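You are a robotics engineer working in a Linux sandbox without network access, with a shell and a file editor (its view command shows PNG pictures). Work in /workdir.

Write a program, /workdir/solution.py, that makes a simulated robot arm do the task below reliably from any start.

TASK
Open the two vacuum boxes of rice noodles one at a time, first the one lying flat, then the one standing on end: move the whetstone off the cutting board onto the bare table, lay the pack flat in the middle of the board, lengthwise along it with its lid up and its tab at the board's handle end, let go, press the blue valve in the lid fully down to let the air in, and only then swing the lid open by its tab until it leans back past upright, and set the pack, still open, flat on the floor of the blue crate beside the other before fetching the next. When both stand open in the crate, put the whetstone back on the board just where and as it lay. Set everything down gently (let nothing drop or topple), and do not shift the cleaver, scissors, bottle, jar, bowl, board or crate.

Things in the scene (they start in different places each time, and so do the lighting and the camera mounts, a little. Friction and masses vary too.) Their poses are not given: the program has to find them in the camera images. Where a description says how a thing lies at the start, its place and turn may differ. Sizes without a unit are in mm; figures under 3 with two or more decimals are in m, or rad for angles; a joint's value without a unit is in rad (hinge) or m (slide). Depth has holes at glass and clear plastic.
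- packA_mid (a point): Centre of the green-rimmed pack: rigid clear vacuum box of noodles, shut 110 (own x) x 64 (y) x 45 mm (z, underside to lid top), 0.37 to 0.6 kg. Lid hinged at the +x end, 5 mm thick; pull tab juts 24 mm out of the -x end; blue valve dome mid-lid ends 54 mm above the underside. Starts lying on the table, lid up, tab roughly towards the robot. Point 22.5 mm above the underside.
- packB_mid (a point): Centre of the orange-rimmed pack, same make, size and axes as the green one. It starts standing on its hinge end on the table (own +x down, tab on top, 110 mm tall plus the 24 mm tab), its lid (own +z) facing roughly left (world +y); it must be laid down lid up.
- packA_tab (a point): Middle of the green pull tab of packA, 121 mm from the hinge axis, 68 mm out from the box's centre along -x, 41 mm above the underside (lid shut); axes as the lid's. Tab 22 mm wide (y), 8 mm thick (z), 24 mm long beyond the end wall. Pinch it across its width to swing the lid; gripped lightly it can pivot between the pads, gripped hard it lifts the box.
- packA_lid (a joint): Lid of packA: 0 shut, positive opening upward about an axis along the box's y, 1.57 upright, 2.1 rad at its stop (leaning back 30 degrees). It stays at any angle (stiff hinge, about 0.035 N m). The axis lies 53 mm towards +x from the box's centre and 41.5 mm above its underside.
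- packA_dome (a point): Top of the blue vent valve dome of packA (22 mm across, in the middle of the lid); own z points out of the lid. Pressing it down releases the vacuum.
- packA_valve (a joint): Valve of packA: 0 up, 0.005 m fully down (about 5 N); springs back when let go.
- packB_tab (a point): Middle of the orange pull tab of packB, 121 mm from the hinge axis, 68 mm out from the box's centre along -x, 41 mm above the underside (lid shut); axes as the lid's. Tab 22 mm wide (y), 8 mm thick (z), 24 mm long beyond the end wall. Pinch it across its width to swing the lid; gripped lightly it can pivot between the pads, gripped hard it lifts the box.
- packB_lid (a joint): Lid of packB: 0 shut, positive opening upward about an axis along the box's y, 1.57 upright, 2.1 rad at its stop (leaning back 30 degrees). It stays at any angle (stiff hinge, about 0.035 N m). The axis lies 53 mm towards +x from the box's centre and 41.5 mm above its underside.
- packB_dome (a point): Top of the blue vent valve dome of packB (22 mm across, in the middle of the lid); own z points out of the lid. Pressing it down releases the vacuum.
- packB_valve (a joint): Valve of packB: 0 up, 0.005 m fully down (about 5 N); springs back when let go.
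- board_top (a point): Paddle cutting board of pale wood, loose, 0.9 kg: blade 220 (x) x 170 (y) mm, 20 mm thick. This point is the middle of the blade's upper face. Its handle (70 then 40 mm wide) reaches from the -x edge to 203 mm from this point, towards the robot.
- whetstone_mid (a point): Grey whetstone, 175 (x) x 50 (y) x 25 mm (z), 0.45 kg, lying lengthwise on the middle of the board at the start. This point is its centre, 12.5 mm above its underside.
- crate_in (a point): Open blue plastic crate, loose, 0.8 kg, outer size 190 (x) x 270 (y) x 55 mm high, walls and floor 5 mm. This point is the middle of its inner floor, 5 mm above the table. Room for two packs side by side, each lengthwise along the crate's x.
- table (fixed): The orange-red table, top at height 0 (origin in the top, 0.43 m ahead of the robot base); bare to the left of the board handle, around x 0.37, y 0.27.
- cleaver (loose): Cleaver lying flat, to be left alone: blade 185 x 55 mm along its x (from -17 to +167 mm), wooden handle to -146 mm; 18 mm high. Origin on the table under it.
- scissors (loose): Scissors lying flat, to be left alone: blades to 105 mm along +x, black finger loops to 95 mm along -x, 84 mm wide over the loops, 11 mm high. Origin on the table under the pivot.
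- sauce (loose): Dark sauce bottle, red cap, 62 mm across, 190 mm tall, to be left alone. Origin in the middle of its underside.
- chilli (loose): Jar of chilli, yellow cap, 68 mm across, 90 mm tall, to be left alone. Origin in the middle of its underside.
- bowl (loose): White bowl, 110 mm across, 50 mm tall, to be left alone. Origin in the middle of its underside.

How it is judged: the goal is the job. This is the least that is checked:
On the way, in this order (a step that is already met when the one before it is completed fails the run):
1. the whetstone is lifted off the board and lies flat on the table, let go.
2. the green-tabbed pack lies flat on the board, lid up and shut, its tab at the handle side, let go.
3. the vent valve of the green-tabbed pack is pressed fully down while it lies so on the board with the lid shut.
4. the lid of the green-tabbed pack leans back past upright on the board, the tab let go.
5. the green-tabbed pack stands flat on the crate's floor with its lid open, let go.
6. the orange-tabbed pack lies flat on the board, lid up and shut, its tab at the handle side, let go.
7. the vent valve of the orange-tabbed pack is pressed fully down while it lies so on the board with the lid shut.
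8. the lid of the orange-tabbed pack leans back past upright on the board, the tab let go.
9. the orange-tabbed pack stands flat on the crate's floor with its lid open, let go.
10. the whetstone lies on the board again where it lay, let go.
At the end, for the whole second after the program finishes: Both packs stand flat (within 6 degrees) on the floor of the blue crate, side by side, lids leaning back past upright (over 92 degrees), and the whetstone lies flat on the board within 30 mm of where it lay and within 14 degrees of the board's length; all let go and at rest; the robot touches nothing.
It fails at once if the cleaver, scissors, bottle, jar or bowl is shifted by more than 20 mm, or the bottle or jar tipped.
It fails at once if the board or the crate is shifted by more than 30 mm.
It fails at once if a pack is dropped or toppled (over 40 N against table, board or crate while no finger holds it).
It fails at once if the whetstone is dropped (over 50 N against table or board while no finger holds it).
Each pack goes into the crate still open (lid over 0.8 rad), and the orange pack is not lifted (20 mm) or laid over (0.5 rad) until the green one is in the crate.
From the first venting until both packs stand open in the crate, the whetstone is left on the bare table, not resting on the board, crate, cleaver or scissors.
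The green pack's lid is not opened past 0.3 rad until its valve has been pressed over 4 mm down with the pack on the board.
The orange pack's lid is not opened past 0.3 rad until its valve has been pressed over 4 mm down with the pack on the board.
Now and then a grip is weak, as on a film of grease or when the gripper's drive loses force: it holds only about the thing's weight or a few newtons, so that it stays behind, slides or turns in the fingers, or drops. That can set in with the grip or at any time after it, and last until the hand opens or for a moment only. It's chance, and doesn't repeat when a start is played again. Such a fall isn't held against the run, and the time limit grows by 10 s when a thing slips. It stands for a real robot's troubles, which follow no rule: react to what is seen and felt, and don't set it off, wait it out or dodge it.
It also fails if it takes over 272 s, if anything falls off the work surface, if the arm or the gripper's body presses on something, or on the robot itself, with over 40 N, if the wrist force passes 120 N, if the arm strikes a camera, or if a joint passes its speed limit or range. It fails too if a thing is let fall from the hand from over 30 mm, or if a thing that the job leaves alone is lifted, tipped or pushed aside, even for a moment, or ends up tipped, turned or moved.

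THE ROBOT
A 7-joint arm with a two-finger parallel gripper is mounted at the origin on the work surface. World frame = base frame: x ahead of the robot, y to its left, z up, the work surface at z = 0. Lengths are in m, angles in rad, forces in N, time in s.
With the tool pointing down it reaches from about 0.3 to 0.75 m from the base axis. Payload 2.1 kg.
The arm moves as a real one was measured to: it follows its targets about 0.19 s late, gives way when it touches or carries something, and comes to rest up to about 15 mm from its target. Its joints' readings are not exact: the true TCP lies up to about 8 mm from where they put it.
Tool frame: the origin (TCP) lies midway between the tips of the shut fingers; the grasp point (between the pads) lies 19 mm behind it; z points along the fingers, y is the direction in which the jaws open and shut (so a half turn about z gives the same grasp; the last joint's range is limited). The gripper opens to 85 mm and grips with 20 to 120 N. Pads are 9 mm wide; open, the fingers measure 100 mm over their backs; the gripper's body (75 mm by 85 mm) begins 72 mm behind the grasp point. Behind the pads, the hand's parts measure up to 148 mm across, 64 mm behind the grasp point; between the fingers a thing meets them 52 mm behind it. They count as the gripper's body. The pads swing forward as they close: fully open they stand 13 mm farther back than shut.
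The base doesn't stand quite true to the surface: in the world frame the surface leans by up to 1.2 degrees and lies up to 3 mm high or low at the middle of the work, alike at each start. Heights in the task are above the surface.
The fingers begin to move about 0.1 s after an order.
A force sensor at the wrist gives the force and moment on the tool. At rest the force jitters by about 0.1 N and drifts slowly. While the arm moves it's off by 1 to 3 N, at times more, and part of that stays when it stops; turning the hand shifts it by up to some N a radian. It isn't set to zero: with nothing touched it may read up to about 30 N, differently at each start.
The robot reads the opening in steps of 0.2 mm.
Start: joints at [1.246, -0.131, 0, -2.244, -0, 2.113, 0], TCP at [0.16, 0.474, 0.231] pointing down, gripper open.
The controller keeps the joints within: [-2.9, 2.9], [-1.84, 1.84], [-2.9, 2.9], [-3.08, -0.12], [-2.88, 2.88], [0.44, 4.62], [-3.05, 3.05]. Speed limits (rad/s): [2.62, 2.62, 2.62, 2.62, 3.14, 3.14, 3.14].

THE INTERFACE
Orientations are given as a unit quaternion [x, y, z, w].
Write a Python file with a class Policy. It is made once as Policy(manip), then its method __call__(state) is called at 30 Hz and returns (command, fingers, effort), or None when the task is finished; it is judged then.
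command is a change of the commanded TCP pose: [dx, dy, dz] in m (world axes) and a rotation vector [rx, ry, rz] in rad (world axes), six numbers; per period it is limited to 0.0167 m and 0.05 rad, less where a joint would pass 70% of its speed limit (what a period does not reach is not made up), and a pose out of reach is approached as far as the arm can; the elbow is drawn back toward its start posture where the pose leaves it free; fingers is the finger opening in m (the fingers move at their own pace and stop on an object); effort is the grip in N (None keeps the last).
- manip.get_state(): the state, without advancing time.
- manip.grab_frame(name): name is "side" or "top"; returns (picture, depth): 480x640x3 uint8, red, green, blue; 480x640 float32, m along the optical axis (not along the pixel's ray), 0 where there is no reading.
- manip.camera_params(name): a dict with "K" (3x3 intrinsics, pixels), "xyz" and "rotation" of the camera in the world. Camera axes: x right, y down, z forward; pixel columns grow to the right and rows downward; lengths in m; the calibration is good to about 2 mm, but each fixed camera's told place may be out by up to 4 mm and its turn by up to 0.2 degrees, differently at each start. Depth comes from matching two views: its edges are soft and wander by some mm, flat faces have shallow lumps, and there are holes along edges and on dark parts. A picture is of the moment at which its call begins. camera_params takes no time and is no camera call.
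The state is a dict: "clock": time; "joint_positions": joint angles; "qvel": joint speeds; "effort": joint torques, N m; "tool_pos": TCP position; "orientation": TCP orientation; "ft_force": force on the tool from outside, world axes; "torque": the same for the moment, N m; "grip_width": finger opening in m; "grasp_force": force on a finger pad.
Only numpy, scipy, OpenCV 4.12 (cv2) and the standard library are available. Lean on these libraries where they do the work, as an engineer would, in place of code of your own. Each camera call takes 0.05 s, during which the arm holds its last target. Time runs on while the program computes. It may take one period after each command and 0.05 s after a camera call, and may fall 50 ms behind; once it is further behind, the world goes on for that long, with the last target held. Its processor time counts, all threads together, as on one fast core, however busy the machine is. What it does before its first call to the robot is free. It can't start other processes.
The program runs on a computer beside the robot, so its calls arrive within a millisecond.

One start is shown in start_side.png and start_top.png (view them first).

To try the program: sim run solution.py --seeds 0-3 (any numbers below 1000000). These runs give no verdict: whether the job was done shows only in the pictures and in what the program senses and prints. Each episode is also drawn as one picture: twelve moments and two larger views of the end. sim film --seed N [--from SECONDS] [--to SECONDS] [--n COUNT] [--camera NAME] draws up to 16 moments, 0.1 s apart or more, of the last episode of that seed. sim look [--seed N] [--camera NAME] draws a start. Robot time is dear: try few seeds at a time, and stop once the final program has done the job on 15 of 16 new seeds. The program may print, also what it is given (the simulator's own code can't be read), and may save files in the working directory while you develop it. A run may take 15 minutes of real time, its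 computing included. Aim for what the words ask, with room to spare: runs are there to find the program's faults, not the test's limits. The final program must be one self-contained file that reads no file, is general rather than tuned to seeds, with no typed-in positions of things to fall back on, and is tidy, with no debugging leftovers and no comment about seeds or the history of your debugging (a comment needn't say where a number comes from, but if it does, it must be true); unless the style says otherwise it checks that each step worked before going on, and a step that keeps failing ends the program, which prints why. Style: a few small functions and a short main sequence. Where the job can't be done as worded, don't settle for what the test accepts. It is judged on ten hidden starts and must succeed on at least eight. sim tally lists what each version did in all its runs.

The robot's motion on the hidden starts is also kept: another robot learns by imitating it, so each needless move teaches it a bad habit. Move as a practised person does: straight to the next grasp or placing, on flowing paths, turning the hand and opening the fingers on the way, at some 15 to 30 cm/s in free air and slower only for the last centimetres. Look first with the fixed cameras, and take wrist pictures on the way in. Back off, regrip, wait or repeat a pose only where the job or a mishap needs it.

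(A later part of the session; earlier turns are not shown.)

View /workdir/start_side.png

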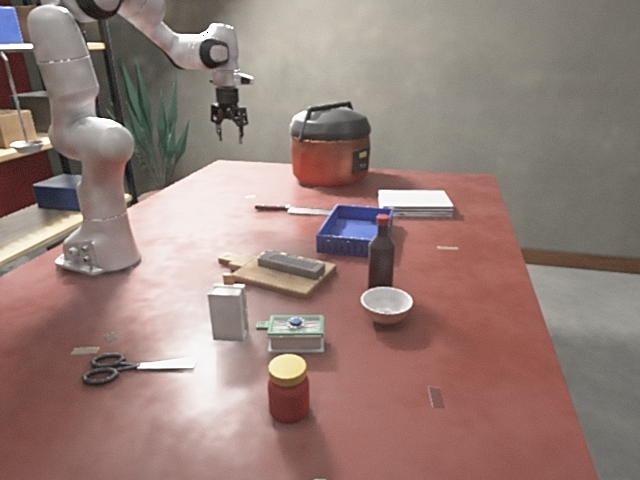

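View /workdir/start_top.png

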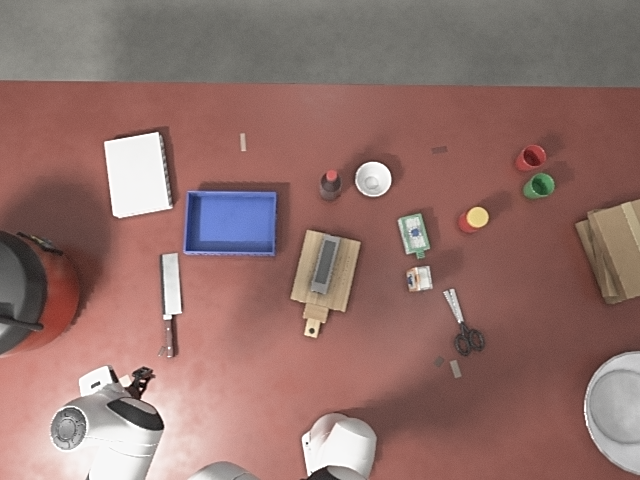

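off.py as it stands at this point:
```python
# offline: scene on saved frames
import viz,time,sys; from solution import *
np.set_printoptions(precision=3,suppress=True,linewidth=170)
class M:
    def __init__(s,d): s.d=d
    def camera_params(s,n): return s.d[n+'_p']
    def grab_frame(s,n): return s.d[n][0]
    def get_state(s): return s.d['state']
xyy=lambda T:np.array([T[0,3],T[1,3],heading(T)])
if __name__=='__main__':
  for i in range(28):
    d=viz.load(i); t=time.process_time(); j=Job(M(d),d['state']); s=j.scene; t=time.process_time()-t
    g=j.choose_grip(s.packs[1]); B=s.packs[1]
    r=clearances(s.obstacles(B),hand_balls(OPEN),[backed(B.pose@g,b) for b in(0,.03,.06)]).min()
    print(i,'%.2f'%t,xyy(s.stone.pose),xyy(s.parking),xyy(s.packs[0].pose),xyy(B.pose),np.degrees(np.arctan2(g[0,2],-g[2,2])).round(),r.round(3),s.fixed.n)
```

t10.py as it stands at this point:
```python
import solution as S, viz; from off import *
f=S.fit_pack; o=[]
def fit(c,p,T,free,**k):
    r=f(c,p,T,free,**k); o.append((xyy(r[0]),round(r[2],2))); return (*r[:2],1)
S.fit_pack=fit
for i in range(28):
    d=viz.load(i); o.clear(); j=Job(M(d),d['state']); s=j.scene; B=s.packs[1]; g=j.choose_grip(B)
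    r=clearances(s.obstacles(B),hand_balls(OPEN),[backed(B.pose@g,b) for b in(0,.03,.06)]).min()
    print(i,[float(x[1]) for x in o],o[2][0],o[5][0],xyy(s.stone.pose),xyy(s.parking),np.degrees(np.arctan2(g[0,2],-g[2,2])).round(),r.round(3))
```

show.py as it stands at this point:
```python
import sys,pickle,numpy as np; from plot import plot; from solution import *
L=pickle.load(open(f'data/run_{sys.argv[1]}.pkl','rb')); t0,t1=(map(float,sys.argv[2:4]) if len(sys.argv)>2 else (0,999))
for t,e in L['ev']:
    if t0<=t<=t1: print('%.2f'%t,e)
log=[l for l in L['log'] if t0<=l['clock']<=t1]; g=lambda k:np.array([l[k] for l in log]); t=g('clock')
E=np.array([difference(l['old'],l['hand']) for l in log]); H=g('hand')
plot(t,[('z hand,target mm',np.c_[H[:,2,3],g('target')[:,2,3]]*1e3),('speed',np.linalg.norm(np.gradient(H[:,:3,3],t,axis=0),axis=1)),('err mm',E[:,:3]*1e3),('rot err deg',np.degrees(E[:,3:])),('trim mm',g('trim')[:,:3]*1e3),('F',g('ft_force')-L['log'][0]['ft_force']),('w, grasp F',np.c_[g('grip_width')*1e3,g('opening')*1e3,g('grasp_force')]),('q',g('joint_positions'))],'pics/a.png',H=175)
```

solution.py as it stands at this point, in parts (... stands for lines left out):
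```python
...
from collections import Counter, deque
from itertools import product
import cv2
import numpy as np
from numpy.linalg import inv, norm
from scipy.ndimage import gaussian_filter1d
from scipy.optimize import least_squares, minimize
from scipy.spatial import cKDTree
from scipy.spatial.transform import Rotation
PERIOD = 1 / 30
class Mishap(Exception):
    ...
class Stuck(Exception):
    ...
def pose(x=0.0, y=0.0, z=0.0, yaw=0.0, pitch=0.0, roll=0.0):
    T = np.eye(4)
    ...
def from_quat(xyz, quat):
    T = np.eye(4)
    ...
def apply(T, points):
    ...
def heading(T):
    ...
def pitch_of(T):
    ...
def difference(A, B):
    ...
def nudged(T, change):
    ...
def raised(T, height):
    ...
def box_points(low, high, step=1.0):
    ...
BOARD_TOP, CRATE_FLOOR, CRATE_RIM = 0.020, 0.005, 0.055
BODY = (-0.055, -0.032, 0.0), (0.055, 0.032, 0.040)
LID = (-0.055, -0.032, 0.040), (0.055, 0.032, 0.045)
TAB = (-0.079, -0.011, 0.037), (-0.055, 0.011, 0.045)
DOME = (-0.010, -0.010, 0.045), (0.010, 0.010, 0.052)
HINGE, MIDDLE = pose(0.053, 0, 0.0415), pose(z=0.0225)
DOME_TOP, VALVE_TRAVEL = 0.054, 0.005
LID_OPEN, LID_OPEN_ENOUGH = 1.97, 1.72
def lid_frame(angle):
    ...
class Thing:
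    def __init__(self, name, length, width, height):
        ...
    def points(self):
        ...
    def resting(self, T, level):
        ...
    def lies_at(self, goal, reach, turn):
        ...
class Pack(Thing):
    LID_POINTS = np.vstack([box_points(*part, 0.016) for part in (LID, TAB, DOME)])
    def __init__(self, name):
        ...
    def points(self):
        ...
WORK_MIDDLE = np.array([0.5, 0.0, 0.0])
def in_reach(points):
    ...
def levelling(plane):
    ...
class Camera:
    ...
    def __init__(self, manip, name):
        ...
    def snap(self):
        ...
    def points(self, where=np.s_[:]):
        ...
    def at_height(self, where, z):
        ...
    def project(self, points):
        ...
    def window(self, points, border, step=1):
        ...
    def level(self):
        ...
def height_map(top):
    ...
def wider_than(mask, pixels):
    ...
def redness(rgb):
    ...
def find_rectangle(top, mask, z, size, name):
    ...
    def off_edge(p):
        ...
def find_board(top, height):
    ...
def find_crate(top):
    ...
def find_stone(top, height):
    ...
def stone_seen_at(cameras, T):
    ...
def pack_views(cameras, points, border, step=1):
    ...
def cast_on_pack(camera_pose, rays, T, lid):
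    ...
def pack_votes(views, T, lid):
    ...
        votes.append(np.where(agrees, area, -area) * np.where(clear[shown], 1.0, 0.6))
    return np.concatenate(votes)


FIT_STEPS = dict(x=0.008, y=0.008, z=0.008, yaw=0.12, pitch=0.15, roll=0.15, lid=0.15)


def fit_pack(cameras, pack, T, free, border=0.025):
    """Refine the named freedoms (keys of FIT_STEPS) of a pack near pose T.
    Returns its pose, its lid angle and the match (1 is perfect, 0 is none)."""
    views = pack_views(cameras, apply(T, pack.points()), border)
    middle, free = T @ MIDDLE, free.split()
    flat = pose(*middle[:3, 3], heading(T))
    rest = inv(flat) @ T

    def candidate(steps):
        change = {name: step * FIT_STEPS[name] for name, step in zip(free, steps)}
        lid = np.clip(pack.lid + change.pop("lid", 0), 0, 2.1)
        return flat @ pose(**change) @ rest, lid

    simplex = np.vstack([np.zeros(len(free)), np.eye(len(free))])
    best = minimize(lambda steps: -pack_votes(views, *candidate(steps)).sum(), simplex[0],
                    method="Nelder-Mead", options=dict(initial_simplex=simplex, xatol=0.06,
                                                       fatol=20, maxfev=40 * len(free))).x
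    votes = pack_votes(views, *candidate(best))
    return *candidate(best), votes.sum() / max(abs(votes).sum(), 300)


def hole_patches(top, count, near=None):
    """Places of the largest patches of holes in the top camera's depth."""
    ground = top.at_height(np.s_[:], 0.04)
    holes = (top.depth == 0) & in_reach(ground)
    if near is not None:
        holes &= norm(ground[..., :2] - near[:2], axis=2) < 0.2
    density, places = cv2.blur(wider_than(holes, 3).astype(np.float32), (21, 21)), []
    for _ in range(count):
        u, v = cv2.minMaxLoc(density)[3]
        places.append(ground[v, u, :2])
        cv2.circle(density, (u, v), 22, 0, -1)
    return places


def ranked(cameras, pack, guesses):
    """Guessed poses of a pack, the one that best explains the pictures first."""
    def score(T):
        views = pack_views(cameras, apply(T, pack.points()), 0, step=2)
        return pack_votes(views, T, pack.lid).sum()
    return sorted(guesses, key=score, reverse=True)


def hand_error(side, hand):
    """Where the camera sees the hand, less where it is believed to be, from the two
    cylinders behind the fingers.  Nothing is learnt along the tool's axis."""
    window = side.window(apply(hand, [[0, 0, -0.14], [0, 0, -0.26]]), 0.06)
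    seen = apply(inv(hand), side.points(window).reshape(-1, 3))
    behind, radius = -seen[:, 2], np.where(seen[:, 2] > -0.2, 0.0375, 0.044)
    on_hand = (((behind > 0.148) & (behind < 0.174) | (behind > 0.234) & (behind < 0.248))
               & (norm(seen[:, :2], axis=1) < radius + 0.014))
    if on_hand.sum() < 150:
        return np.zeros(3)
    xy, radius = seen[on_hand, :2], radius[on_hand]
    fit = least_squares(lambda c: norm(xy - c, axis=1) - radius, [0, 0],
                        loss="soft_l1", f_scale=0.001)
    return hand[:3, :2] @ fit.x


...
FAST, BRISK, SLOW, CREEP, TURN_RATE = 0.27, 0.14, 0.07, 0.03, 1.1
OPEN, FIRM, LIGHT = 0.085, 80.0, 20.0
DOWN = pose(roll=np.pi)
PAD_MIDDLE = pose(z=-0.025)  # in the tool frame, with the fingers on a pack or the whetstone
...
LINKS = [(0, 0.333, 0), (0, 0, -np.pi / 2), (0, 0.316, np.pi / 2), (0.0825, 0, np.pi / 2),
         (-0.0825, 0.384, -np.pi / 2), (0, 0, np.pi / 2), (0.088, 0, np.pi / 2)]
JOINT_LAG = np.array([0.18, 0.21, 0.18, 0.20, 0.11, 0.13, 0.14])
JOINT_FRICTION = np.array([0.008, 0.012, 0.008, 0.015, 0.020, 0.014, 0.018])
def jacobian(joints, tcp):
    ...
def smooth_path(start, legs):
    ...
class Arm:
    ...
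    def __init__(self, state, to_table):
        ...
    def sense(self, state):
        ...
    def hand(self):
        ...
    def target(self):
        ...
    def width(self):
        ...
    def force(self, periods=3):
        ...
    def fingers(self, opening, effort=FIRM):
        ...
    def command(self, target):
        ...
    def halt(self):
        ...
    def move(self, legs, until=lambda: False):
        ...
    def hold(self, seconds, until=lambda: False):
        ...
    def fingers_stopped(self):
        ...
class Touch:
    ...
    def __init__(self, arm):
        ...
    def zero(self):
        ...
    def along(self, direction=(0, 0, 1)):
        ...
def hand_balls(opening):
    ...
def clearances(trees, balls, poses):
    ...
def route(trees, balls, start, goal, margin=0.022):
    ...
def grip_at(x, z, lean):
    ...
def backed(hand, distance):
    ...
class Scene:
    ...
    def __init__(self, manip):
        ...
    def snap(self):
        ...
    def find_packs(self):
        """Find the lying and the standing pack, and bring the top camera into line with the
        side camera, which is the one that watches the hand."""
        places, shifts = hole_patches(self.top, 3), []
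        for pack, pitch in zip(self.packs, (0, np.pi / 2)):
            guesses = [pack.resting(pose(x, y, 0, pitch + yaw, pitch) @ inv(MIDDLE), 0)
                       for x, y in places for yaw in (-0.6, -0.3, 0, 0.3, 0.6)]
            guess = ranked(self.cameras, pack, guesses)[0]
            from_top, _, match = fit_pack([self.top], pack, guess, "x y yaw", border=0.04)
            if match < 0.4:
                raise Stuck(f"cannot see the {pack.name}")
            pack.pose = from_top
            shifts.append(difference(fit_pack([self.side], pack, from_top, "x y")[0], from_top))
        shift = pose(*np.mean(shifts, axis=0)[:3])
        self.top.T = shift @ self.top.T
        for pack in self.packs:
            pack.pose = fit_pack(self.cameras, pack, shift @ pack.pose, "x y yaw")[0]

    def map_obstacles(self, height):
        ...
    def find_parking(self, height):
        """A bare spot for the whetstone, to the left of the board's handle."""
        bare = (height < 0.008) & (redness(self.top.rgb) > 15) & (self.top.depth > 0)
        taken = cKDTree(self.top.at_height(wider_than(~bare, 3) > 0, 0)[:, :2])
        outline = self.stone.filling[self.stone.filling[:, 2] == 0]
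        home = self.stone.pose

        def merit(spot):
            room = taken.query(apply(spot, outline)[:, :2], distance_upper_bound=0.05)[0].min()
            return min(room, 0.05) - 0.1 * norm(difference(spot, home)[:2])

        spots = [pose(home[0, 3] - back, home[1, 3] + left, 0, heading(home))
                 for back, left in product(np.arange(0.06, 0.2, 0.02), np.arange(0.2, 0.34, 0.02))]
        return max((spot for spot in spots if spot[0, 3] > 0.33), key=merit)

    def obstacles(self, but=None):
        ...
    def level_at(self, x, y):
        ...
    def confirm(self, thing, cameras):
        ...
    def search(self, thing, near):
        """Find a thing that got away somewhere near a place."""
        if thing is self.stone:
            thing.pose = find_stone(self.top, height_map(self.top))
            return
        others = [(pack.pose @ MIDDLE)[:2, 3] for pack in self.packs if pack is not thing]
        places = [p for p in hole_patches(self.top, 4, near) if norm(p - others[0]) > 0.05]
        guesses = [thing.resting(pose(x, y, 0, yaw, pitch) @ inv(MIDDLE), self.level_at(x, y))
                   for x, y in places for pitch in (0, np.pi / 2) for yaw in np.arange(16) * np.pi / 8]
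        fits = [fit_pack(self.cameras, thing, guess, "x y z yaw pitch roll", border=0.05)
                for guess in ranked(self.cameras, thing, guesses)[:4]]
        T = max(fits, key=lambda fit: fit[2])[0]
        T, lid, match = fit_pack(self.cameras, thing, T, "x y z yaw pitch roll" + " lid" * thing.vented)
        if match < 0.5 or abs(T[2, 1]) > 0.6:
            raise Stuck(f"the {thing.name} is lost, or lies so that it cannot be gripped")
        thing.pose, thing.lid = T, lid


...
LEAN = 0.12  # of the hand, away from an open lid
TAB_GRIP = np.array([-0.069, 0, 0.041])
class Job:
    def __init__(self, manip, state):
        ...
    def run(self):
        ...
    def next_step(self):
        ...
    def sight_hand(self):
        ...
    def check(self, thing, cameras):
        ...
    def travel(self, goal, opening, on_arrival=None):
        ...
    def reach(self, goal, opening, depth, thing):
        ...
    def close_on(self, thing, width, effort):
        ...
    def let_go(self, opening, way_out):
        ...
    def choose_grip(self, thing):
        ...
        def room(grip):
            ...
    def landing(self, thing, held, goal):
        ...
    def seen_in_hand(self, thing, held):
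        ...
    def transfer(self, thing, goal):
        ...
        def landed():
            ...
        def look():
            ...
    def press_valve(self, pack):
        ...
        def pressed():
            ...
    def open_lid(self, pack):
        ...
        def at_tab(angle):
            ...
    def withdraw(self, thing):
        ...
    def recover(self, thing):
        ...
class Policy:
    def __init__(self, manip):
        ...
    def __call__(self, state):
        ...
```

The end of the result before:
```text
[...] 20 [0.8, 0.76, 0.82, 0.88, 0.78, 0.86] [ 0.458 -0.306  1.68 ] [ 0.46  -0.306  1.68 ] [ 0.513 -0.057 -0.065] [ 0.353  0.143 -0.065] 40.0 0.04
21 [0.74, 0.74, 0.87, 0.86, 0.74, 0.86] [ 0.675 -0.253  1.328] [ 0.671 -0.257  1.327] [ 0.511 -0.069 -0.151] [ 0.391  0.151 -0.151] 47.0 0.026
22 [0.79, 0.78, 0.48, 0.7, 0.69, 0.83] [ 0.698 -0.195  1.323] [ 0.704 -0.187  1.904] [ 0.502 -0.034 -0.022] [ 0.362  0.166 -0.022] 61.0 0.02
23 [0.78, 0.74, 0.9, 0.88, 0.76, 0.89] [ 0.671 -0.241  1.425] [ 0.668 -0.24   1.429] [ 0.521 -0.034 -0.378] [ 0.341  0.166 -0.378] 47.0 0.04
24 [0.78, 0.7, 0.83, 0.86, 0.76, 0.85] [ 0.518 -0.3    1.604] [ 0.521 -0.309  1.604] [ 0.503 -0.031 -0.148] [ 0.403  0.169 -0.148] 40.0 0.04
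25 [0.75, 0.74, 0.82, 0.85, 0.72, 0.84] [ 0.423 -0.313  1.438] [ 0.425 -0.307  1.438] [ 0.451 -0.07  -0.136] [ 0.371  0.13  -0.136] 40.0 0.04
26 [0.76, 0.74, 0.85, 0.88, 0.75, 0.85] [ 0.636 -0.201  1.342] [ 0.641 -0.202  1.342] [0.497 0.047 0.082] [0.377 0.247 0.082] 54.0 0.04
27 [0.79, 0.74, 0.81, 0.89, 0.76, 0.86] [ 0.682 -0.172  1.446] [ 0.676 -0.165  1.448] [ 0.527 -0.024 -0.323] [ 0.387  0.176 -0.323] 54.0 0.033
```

```bash
cd /workdir; python3 - <<'E'
s=open('solution.py').read()
a=s.index('def hole_patches'); b=s.index('def hand_error')
s=s[:a]+'''def hole_patches(top, z, count, near=None):
    """Where the largest patches of holes in the top camera's depth lie, taken at height z."""
    plan = top.at_height(np.s_[:], z)
    holes = (top.depth == 0) & in_reach(plan)
    if near is not None:
        holes &= norm(plan[..., :2] - near[:2], axis=2) < 0.2
    density, places = cv2.GaussianBlur(wider_than(holes, 3).astype(np.float32), (0, 0), 8), []
    for _ in range(count):
        u, v = cv2.minMaxLoc(density)[3]
        places.append(plan[v, u, :2])
        cv2.circle(density, (u, v), 22, 0, -1)
    return places


def best_fit(cameras, pack, guesses, free, count):
    """Refine the `count` most promising guesses at a pack's pose, and return the best fit."""
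    def promise(T):
        views = pack_views(cameras, apply(T, pack.points()), 0, step=2)
        return pack_votes(views, T, pack.lid).sum()

    promising = sorted(guesses, key=promise)[-count:]
    return max((fit_pack(cameras, pack, T, free, border=0.04) for T in promising), key=lambda f: f[2])


'''+s[b:]
s=s.replace('''        places, shifts = hole_patches(self.top, 3), []
        for pack, pitch in zip(self.packs, (0, np.pi / 2)):
            guesses = [pack.resting(pose(x, y, 0, pitch + yaw, pitch) @ inv(MIDDLE), 0)
                       for x, y in places for yaw in (-0.6, -0.3, 0, 0.3, 0.6)]
            guess = ranked(self.cameras, pack, guesses)[0]
            from_top, _, match = fit_pack([self.top], pack, guess, "x y yaw", border=0.04)
            if match < 0.4:
                raise Stuck(f"cannot see the {pack.name}")
            pack.pose = from_top
            shifts.append(difference(fit_pack([self.side], pack, from_top, "x y")[0], from_top))
''','''        shifts = []
        for pack, pitch, z in zip(self.packs, (0, np.pi / 2), (0.04, 0.09)):
            guesses = [pack.resting(pose(x, y, 0, pitch + yaw, pitch) @ inv(MIDDLE), 0)
                       for x, y in hole_patches(self.top, z, 3) for yaw in np.linspace(-0.6, 0.6, 5)]
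            pack.pose, _, match = best_fit([self.top], pack, guesses, "x y yaw", 4)
            if match < 0.5:
                raise Stuck(f"cannot see the {pack.name}")
            shifts.append(difference(fit_pack([self.side], pack, pack.pose, "x y")[0], pack.pose))
''')
s=s.replace('hole_patches(self.top, 4, near)','hole_patches(self.top, 0.06, 4, near)')
s=s.replace('''        fits = [fit_pack(self.cameras, thing, guess, "x y z yaw pitch roll", border=0.05)
                for guess in ranked(self.cameras, thing, guesses)[:4]]
        T = max(fits, key=lambda fit: fit[2])[0]
''','''        T = best_fit(self.cameras, thing, guesses, "x y z yaw pitch roll", 5)[0]
''')
s=s.replace('''        bare = (height < 0.008) & (redness(self.top.rgb) > 15) & (self.top.depth > 0)
        taken = cKDTree(self.top.at_height(wider_than(~bare, 3) > 0, 0)[:, :2])
''','''        taken = cKDTree(self.top.points(wider_than(height > 0.008, 3) > 0)[:, :2])
''').replace('np.arange(0.2, 0.34, 0.02)','np.arange(0.2, 0.31, 0.02)')
open('solution.py','w').write(s)
E
cat > t10.py <<'E'
import solution as S, viz; from off import *
f=S.fit_pack; o=[]
def fit(c,p,T,free,**k):
    r=f(c,p,T,free,**k); o.append((xyy(r[0]),round(r[2],2))); return r
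S.fit_pack=fit
def draw(im,cam,T,box,k,col=(0,255,0)):
    C=box_points(*box); X=apply(inv(cam.T),apply(T,C))@cam.K.T; uv=((X[:,:2]/X[:,2:]+.5)*k).astype(int)
    for a in range(8):
        for b in range(a):
            if (C[a]!=C[b]).sum()==1: cv2.line(im,tuple(uv[a]),tuple(uv[b]),col,1)
ims=[]
if __name__=='__main__':
  for i in range(28):
    d=viz.load(i); o.clear(); t=time.process_time(); j=Job(M(d),d['state']); t=time.process_time()-t; s=j.scene; B=s.packs[1]; g=j.choose_grip(B)
    print(i,round(t,2),[float(x[1]) for x in o],xyy(B.pose),xyy(s.parking))
    if i in(1,3,9,11,22,26):
        im=cv2.resize(s.top.rgb[...,::-1],None,fx=3,fy=3,interpolation=cv2.INTER_CUBIC)
        for p in s.packs: draw(im,s.top,p.pose,(BODY[0],LID[1]),3)
        for T in(s.stone.pose,s.parking): draw(im,s.top,T,((-.0875,-.025,.025),(.0875,.025,.0251)),3)
        draw(im,s.top,s.board,((-.11,-.085,0),(.11,.085,.0001)),3); draw(im,s.top,s.crate,((-.095,-.135,.05),(.095,.135,.0501)),3)
        ims.append(im[480:1080,510:1410])
  cv2.imwrite('pics/a.png',np.vstack([np.hstack(ims[k*2:k*2+2]) for k in range(3)]))
E
OMP_NUM_THREADS=1 python3 t10.py
```

View /workdir/pics/a.png

```text
0 0.31 [0.77, -0.22, -0.22, 0.77, 0.73, 0.42, 0.78, 0.78, 0.77, 0.85, 0.73, 0.82] [ 0.451 -0.251  1.418] [ 0.427  0.191 -0.36 ]
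1 0.3 [-0.15, -0.12, 0.82, 0.82, 0.75, 0.8, 0.85, 0.84, 0.85, 0.87, 0.78, 0.86] [ 0.609 -0.274  1.522] [0.398 0.188 0.043]
2 0.28 [0.81, 0.81, 0.81, 0.81, 0.78, 0.78, 0.8, 0.8, 0.8, 0.87, 0.79, 0.85] [ 0.428 -0.245  1.597] [ 0.338  0.239 -0.285]
3 0.27 [0.83, 0.84, 0.83, 0.83, 0.75, 0.51, 0.77, 0.77, 0.76, 0.94, 0.8, 0.88] [ 0.558 -0.344  1.948] [ 0.396  0.142 -0.283]
4 0.27 [-0.07, -0.03, 0.76, 0.76, 0.74, 0.81, 0.81, 0.82, 0.81, 0.87, 0.72, 0.85] [ 0.618 -0.239  1.422] [ 0.33   0.203 -0.297]
5 0.25 [0.8, -0.17, 0.8, 0.79, 0.72, 0.29, 0.79, 0.8, 0.79, 0.93, 0.76, 0.89] [ 0.509 -0.239  1.883] [ 0.377  0.262 -0.281]
6 0.26 [0.78, 0.79, 0.79, 0.78, 0.7, 0.37, 0.86, 0.85, 0.86, 0.93, 0.74, 0.91] [ 0.539 -0.303  1.879] [ 0.336  0.2   -0.214]
7 0.27 [0.86, 0.86, 0.86, 0.87, 0.77, 0.79, 0.78, 0.79, 0.78, 0.89, 0.81, 0.86] [ 0.463 -0.281  1.657] [ 0.35   0.203 -0.282]
8 0.26 [0.81, 0.81, 0.81, 0.79, 0.73, 0.47, 0.84, 0.84, 0.83, 0.82, 0.74, 0.82] [ 0.448 -0.254  1.318] [ 0.347  0.221 -0.024]
9 0.28 [-0.28, -0.26, 0.81, 0.82, 0.74, 0.87, 0.88, 0.87, 0.88, 0.9, 0.77, 0.89] [ 0.489 -0.316  1.794] [0.337 0.215 0.14 ]
10 0.27 [-0.15, 0.77, -0.17, 0.78, 0.75, 0.86, 0.86, 0.87, 0.87, 0.95, 0.76, 0.92] [ 0.673 -0.248  1.859] [ 0.345  0.286 -0.163]
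11 0.27 [-0.16, 0.74, -0.13, 0.74, 0.73, 0.79, 0.79, 0.79, 0.79, 0.9, 0.74, 0.86] [ 0.604 -0.304  1.624] [ 0.331  0.219 -0.377]
12 0.28 [-0.12, 0.76, 0.78, -0.19, 0.71, 0.88, 0.88, 0.88, 0.87, 0.92, 0.74, 0.91] [ 0.69  -0.188  1.634] [ 0.349  0.214 -0.432]
13 0.28 [0.77, 0.75, -0.11, 0.76, 0.74, 0.79, 0.54, 0.77, 0.82, 0.9, 0.74, 0.87] [ 0.684 -0.222  1.486] [ 0.367  0.184 -0.32 ]
14 0.27 [-0.12, 0.81, -0.12, 0.8, 0.77, 0.84, 0.83, 0.83, 0.83, 0.92, 0.78, 0.88] [ 0.688 -0.202  1.556] [0.343 0.227 0.115]
15 0.28 [-0.13, 0.76, 0.77, 0.77, 0.72, 0.88, 0.89, 0.71, 0.9, 0.94, 0.74, 0.93] [ 0.696 -0.224  1.915] [ 0.344  0.319 -0.331]
16 0.26 [-0.22, -0.22, -0.21, 0.76, 0.72, 0.47, 0.89, 0.89, 0.89, 0.89, 0.67, 0.9] [ 0.59  -0.273  1.886] [0.403 0.213 0.041]
17 0.28 [0.83, 0.83, -0.07, -0.06, 0.71, 0.9, 0.9, 0.91, 0.91, 0.86, 0.77, 0.87] [ 0.656 -0.176  1.302] [ 0.342  0.27  -0.223]
18 0.27 [0.8, -0.03, -0.05, -0.04, 0.77, 0.86, 0.87, 0.86, 0.87, 0.86, 0.78, 0.86] [ 0.644 -0.246  1.272] [ 0.37   0.219 -0.194]
19 0.29 [-0.09, -0.09, -0.08, 0.8, 0.76, 0.84, 0.84, 0.82, 0.84, 0.9, 0.77, 0.88] [ 0.66  -0.275  1.506] [ 0.35   0.233 -0.382]
20 0.27 [0.8, 0.8, 0.81, 0.79, 0.77, 0.82, 0.34, 0.82, 0.82, 0.88, 0.78, 0.87] [ 0.46  -0.306  1.685] [ 0.353  0.143 -0.065]
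21 0.27 [0.73, -0.09, -0.06, -0.08, 0.74, 0.2, 0.87, 0.87, 0.87, 0.86, 0.74, 0.87] [ 0.671 -0.257  1.328] [ 0.371  0.152 -0.151]
22 0.28 [-0.11, -0.11, -0.12, 0.79, 0.78, 0.85, 0.8, 0.83, 0.85, 0.93, 0.78, 0.89] [ 0.705 -0.191  1.86 ] [ 0.365  0.163 -0.022]
23 0.28 [-0.06, -0.1, 0.79, 0.79, 0.74, 0.9, 0.9, 0.89, 0.82, 0.89, 0.76, 0.89] [ 0.668 -0.24   1.425] [ 0.341  0.166 -0.378]
24 0.29 [-0.23, 0.8, 0.8, 0.8, 0.71, 0.83, 0.81, 0.83, 0.82, 0.86, 0.76, 0.85] [ 0.52  -0.309  1.589] [ 0.404  0.169 -0.148]
25 0.26 [-0.25, 0.76, 0.74, 0.76, 0.73, 0.82, 0.39, 0.83, 0.83, 0.85, 0.71, 0.84] [ 0.425 -0.307  1.442] [ 0.371  0.13  -0.136]
26 0.28 [-0.1, 0.76, -0.1, 0.78, 0.73, 0.85, 0.84, 0.85, 0.84, 0.89, 0.74, 0.85] [ 0.641 -0.202  1.347] [0.377 0.247 0.082]
Traceback (most recent call last):
  File "/workdir/t10.py", line 14, in <module>
    d=viz.load(i); o.clear(); t=time.process_time(); j=Job(M(d),d['state']); t=time.process_time()-t; s=j.scene; B=s.packs[1]; g=j.choose_grip(B)
                                                       ~~~^^^^^^^^^^^^^^^^^
  File "/workdir/solution.py", line 652, in __init__
    self.manip, self.scene = manip, Scene(manip)
                                    ~~~~~^^^^^^^
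  File "/workdir/solution.py", line 553, in __init__
    self.find_packs()
    ~~~~~~~~~~~~~~~^^
  File "/workdir/solution.py", line 573, in find_packs
    raise Stuck(f"cannot see the {pack.name}")
solution.Stuck: cannot see the green pack
```

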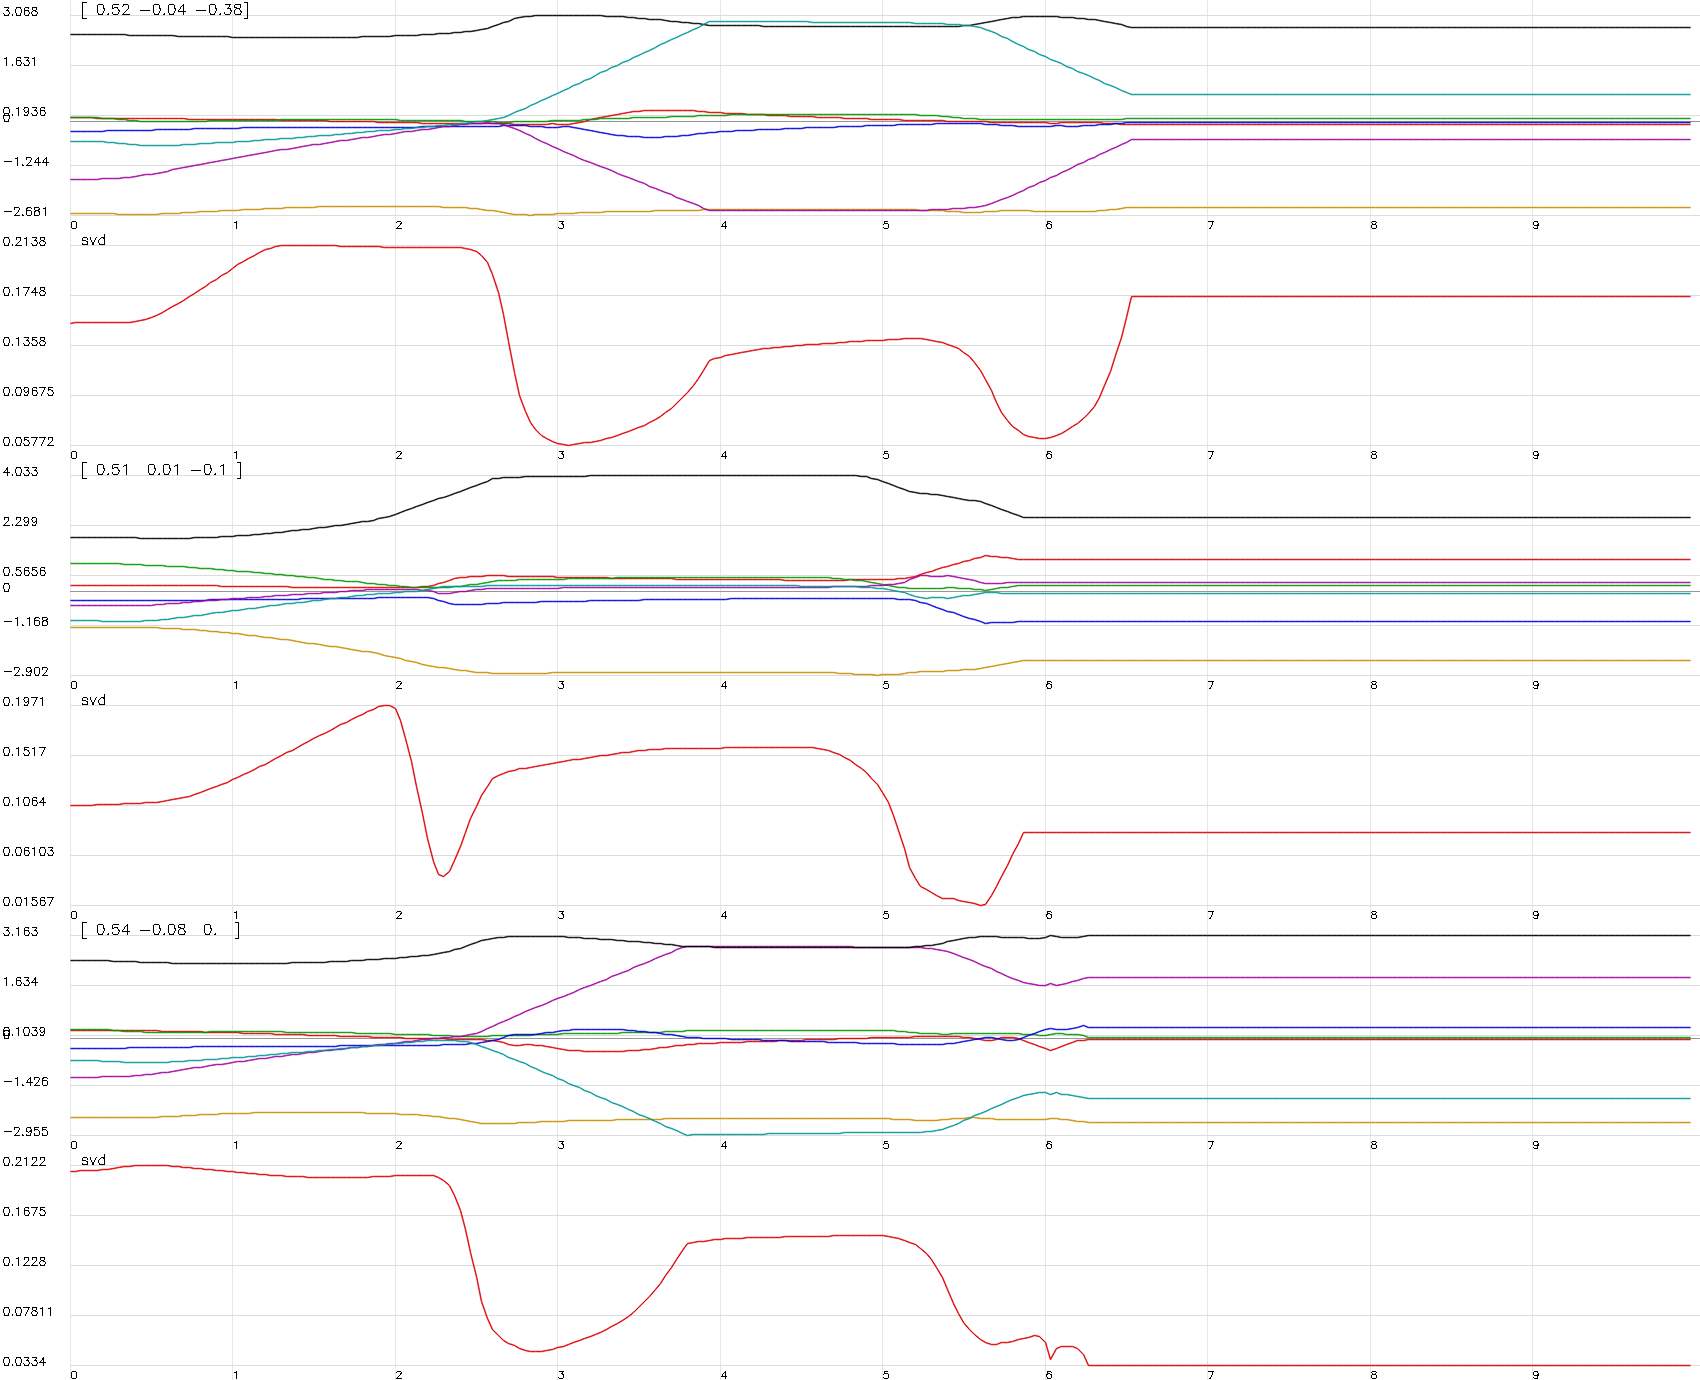

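```bash
cd /workdir; python3 - <<'E'
s=open('solution.py').read()
a=s.index('def hole_patches'); b=s.index('def hand_error')
s=s[:a]+'''def match_pack(top, pack, T, reach):
    """Slide the holes that a pack at pose T would leave over the top camera's depth, up to
    `reach` each way.  Returns the best correlation and the pose that gives it."""
    points = apply(T, pack.points())
    small, large = top.window(points, 0), top.window(points, reach)
    rays = top.rays[small]
    nearest, clear = cast_on_pack(top.T, rays.reshape(-1, 3).T, T, pack.lid)
    template = (np.where(clear, 1, -1) * np.isfinite(nearest)).reshape(rays.shape[:2])
    holes = np.where(top.depth[large] == 0, 1, -0.5)
    scores = cv2.matchTemplate(np.float32(holes), np.float32(template), cv2.TM_CCORR)
    _, score, _, (u, v) = cv2.minMaxLoc(scores)
    was, now = top.at_height(([small[0].start, large[0].start + v],
                              [small[1].start, large[1].start + u]), points[:, 2].mean())
    return score / abs(template).sum(), pose(*(now - was)) @ T


def best_fit(cameras, pack, guesses, reach, free, count):
    """The best fit of a pack within `reach` of any of the guessed poses."""
    matches = sorted((match_pack(cameras[0], pack, T, reach) for T in guesses), key=lambda m: -m[0])
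    return max((fit_pack(cameras, pack, T, free) for _, T in matches[:count]), key=lambda fit: fit[2])


'''+s[b:]
s=s.replace('''        for pack, pitch, z in zip(self.packs, (0, np.pi / 2), (0.04, 0.09)):
            guesses = [pack.resting(pose(x, y, 0, pitch + yaw, pitch) @ inv(MIDDLE), 0)
                       for x, y in hole_patches(self.top, z, 3) for yaw in np.linspace(-0.6, 0.6, 5)]
            pack.pose, _, match = best_fit([self.top], pack, guesses, "x y yaw", 4)
''','''        for pack, pitch in zip(self.packs, (0, np.pi / 2)):
            guesses = [pack.resting(pose(*patch, 0, pitch + yaw, pitch) @ inv(MIDDLE), 0)
                       for patch in hole_patches(self.top) for yaw in np.linspace(-0.75, 0.75, 9)]
            pack.pose, _, match = best_fit([self.top], pack, guesses, 0.05, "x y yaw", 3)
''').replace('''        shifts = []
        for pack, pitch in''','''        patches, shifts = hole_patches(self.top), []
        for pack, pitch in''').replace('for patch in hole_patches(self.top) for','for patch in patches for')
s=s.replace('def match_pack','''def hole_patches(top, count=4):
    """Places (x, y) of the largest patches of holes in the top camera's depth."""
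    plan = top.at_height(np.s_[:], 0.06)
    holes = wider_than((top.depth == 0) & in_reach(plan), 3)
    density, places = cv2.blur(np.float32(holes), (25, 25)), []
    for _ in range(count):
        u, v = cv2.minMaxLoc(density)[3]
        places.append(plan[v, u, :2])
        cv2.circle(density, (u, v), 25, 0, -1)
    return places


def match_pack''')
s=s.replace('''        others = [(pack.pose @ MIDDLE)[:2, 3] for pack in self.packs if pack is not thing]
        places = [p for p in hole_patches(self.top, 0.06, 4, near) if norm(p - others[0]) > 0.05]
''','''        other = next(pack.pose @ MIDDLE for pack in self.packs if pack is not thing)
        places = [p for p in hole_patches(self.top, 8)
                  if norm(p - near[:2]) < 0.25 and norm(p - other[:2, 3]) > 0.06]
''').replace('guesses, "x y z yaw pitch roll", 5)','guesses, 0.04, "x y z yaw pitch roll", 5)')
s=s.replace('def fit_pack(cameras, pack, T, free, border=0.025)','def fit_pack(cameras, pack, T, free)').replace('pack.points()), border)','pack.points()), 0.03)')
open('solution.py','w').write(s)
E
OMP_NUM_THREADS=1 python3 t10.py
```

View /workdir/pics/a.png

```text
0 0.29 [0.77, 0.77, 0.77, 0.72, 0.79, 0.78, 0.79, 0.85, 0.73, 0.83] [ 0.451 -0.252  1.411] [ 0.427  0.19  -0.36 ]
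1 0.26 [0.82, 0.82, 0.82, 0.74, 0.83, 0.85, 0.81, 0.88, 0.78, 0.87] [ 0.61  -0.274  1.52 ] [0.399 0.188 0.043]
2 0.27 [0.81, 0.82, 0.82, 0.77, 0.79, 0.8, 0.8, 0.87, 0.79, 0.85] [ 0.428 -0.245  1.592] [ 0.338  0.239 -0.285]
3 0.25 [0.84, 0.83, 0.83, 0.75, 0.78, 0.77, 0.78, 0.93, 0.79, 0.88] [ 0.558 -0.344  1.961] [ 0.396  0.142 -0.283]
4 0.25 [0.75, 0.76, 0.74, 0.73, 0.81, 0.81, 0.82, 0.87, 0.72, 0.85] [ 0.618 -0.239  1.402] [ 0.33   0.203 -0.297]
5 0.25 [0.8, 0.8, 0.8, 0.72, 0.79, 0.79, 0.79, 0.95, 0.76, 0.89] [ 0.509 -0.239  1.901] [ 0.377  0.262 -0.281]
6 0.26 [0.79, 0.79, 0.79, 0.7, 0.85, 0.86, 0.85, 0.93, 0.74, 0.91] [ 0.539 -0.303  1.875] [ 0.336  0.2   -0.214]
7 0.26 [0.86, 0.86, 0.87, 0.77, 0.79, 0.8, 0.79, 0.88, 0.81, 0.85] [ 0.463 -0.281  1.648] [ 0.35   0.203 -0.282]
8 0.25 [0.81, 0.81, 0.8, 0.73, 0.84, 0.82, 0.83, 0.82, 0.75, 0.82] [ 0.449 -0.253  1.321] [ 0.347  0.221 -0.024]
9 0.25 [0.82, 0.81, 0.82, 0.74, 0.88, 0.87, 0.37, 0.89, 0.77, 0.89] [ 0.489 -0.316  1.795] [0.337 0.214 0.14 ]
10 0.25 [0.78, 0.79, 0.78, 0.75, 0.86, 0.86, 0.86, 0.95, 0.76, 0.92] [ 0.673 -0.247  1.859] [ 0.346  0.286 -0.163]
11 0.24 [0.74, 0.74, 0.74, 0.73, 0.79, 0.79, 0.79, 0.9, 0.74, 0.86] [ 0.604 -0.304  1.623] [ 0.331  0.219 -0.377]
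12 0.25 [0.78, 0.78, 0.78, 0.71, 0.88, 0.88, 0.88, 0.92, 0.74, 0.91] [ 0.69  -0.188  1.627] [ 0.349  0.214 -0.432]
13 0.24 [0.76, 0.76, 0.75, 0.74, 0.83, 0.83, 0.83, 0.9, 0.75, 0.87] [ 0.684 -0.223  1.482] [ 0.367  0.183 -0.32 ]
14 0.24 [0.8, 0.81, 0.8, 0.76, 0.83, 0.84, 0.84, 0.92, 0.78, 0.88] [ 0.688 -0.202  1.552] [0.343 0.227 0.115]
15 0.24 [0.77, 0.77, 0.77, 0.71, 0.89, 0.9, 0.9, 0.94, 0.74, 0.92] [ 0.696 -0.224  1.918] [ 0.344  0.319 -0.331]
16 0.26 [0.76, 0.75, 0.76, 0.72, 0.89, 0.9, 0.89, 0.89, 0.68, 0.9] [ 0.59  -0.274  1.881] [0.403 0.213 0.041]
17 0.25 [0.83, 0.81, 0.83, 0.71, 0.91, 0.91, 0.9, 0.86, 0.77, 0.87] [ 0.656 -0.176  1.3  ] [ 0.342  0.27  -0.223]
18 0.25 [0.8, 0.8, 0.8, 0.78, 0.86, 0.86, 0.87, 0.86, 0.79, 0.86] [ 0.644 -0.246  1.272] [ 0.37   0.219 -0.194]
19 0.23 [0.8, 0.81, 0.8, 0.75, 0.82, 0.83, 0.84, 0.9, 0.77, 0.88] [ 0.66  -0.275  1.5  ] [ 0.35   0.233 -0.382]
20 0.24 [0.8, 0.8, 0.8, 0.76, 0.82, 0.82, 0.82, 0.88, 0.78, 0.86] [ 0.46  -0.305  1.68 ] [ 0.353  0.144 -0.065]
21 0.25 [0.74, 0.74, 0.74, 0.75, 0.88, 0.86, 0.87, 0.87, 0.74, 0.87] [ 0.671 -0.257  1.333] [ 0.371  0.151 -0.151]
22 0.23 [0.79, 0.8, 0.79, 0.78, 0.84, 0.84, 0.84, 0.92, 0.79, 0.89] [ 0.705 -0.191  1.861] [ 0.365  0.163 -0.022]
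23 0.25 [0.8, 0.79, 0.79, 0.74, 0.9, 0.9, 0.9, 0.89, 0.76, 0.89] [ 0.668 -0.24   1.43 ] [ 0.341  0.166 -0.378]
24 0.25 [0.8, 0.8, 0.8, 0.71, 0.83, 0.82, 0.83, 0.87, 0.76, 0.86] [ 0.521 -0.309  1.591] [ 0.404  0.169 -0.148]
25 0.26 [0.76, 0.76, 0.75, 0.74, 0.82, 0.8, 0.82, 0.85, 0.73, 0.84] [ 0.426 -0.307  1.441] [ 0.372  0.13  -0.136]
26 0.24 [0.76, 0.76, 0.77, 0.74, 0.84, 0.85, 0.85, 0.89, 0.74, 0.86] [ 0.642 -0.202  1.347] [0.377 0.247 0.082]
27 0.26 [0.79, 0.78, 0.79, 0.74, 0.81, 0.82, 0.8, 0.89, 0.76, 0.86] [ 0.676 -0.166  1.451] [ 0.387  0.175 -0.323]
```

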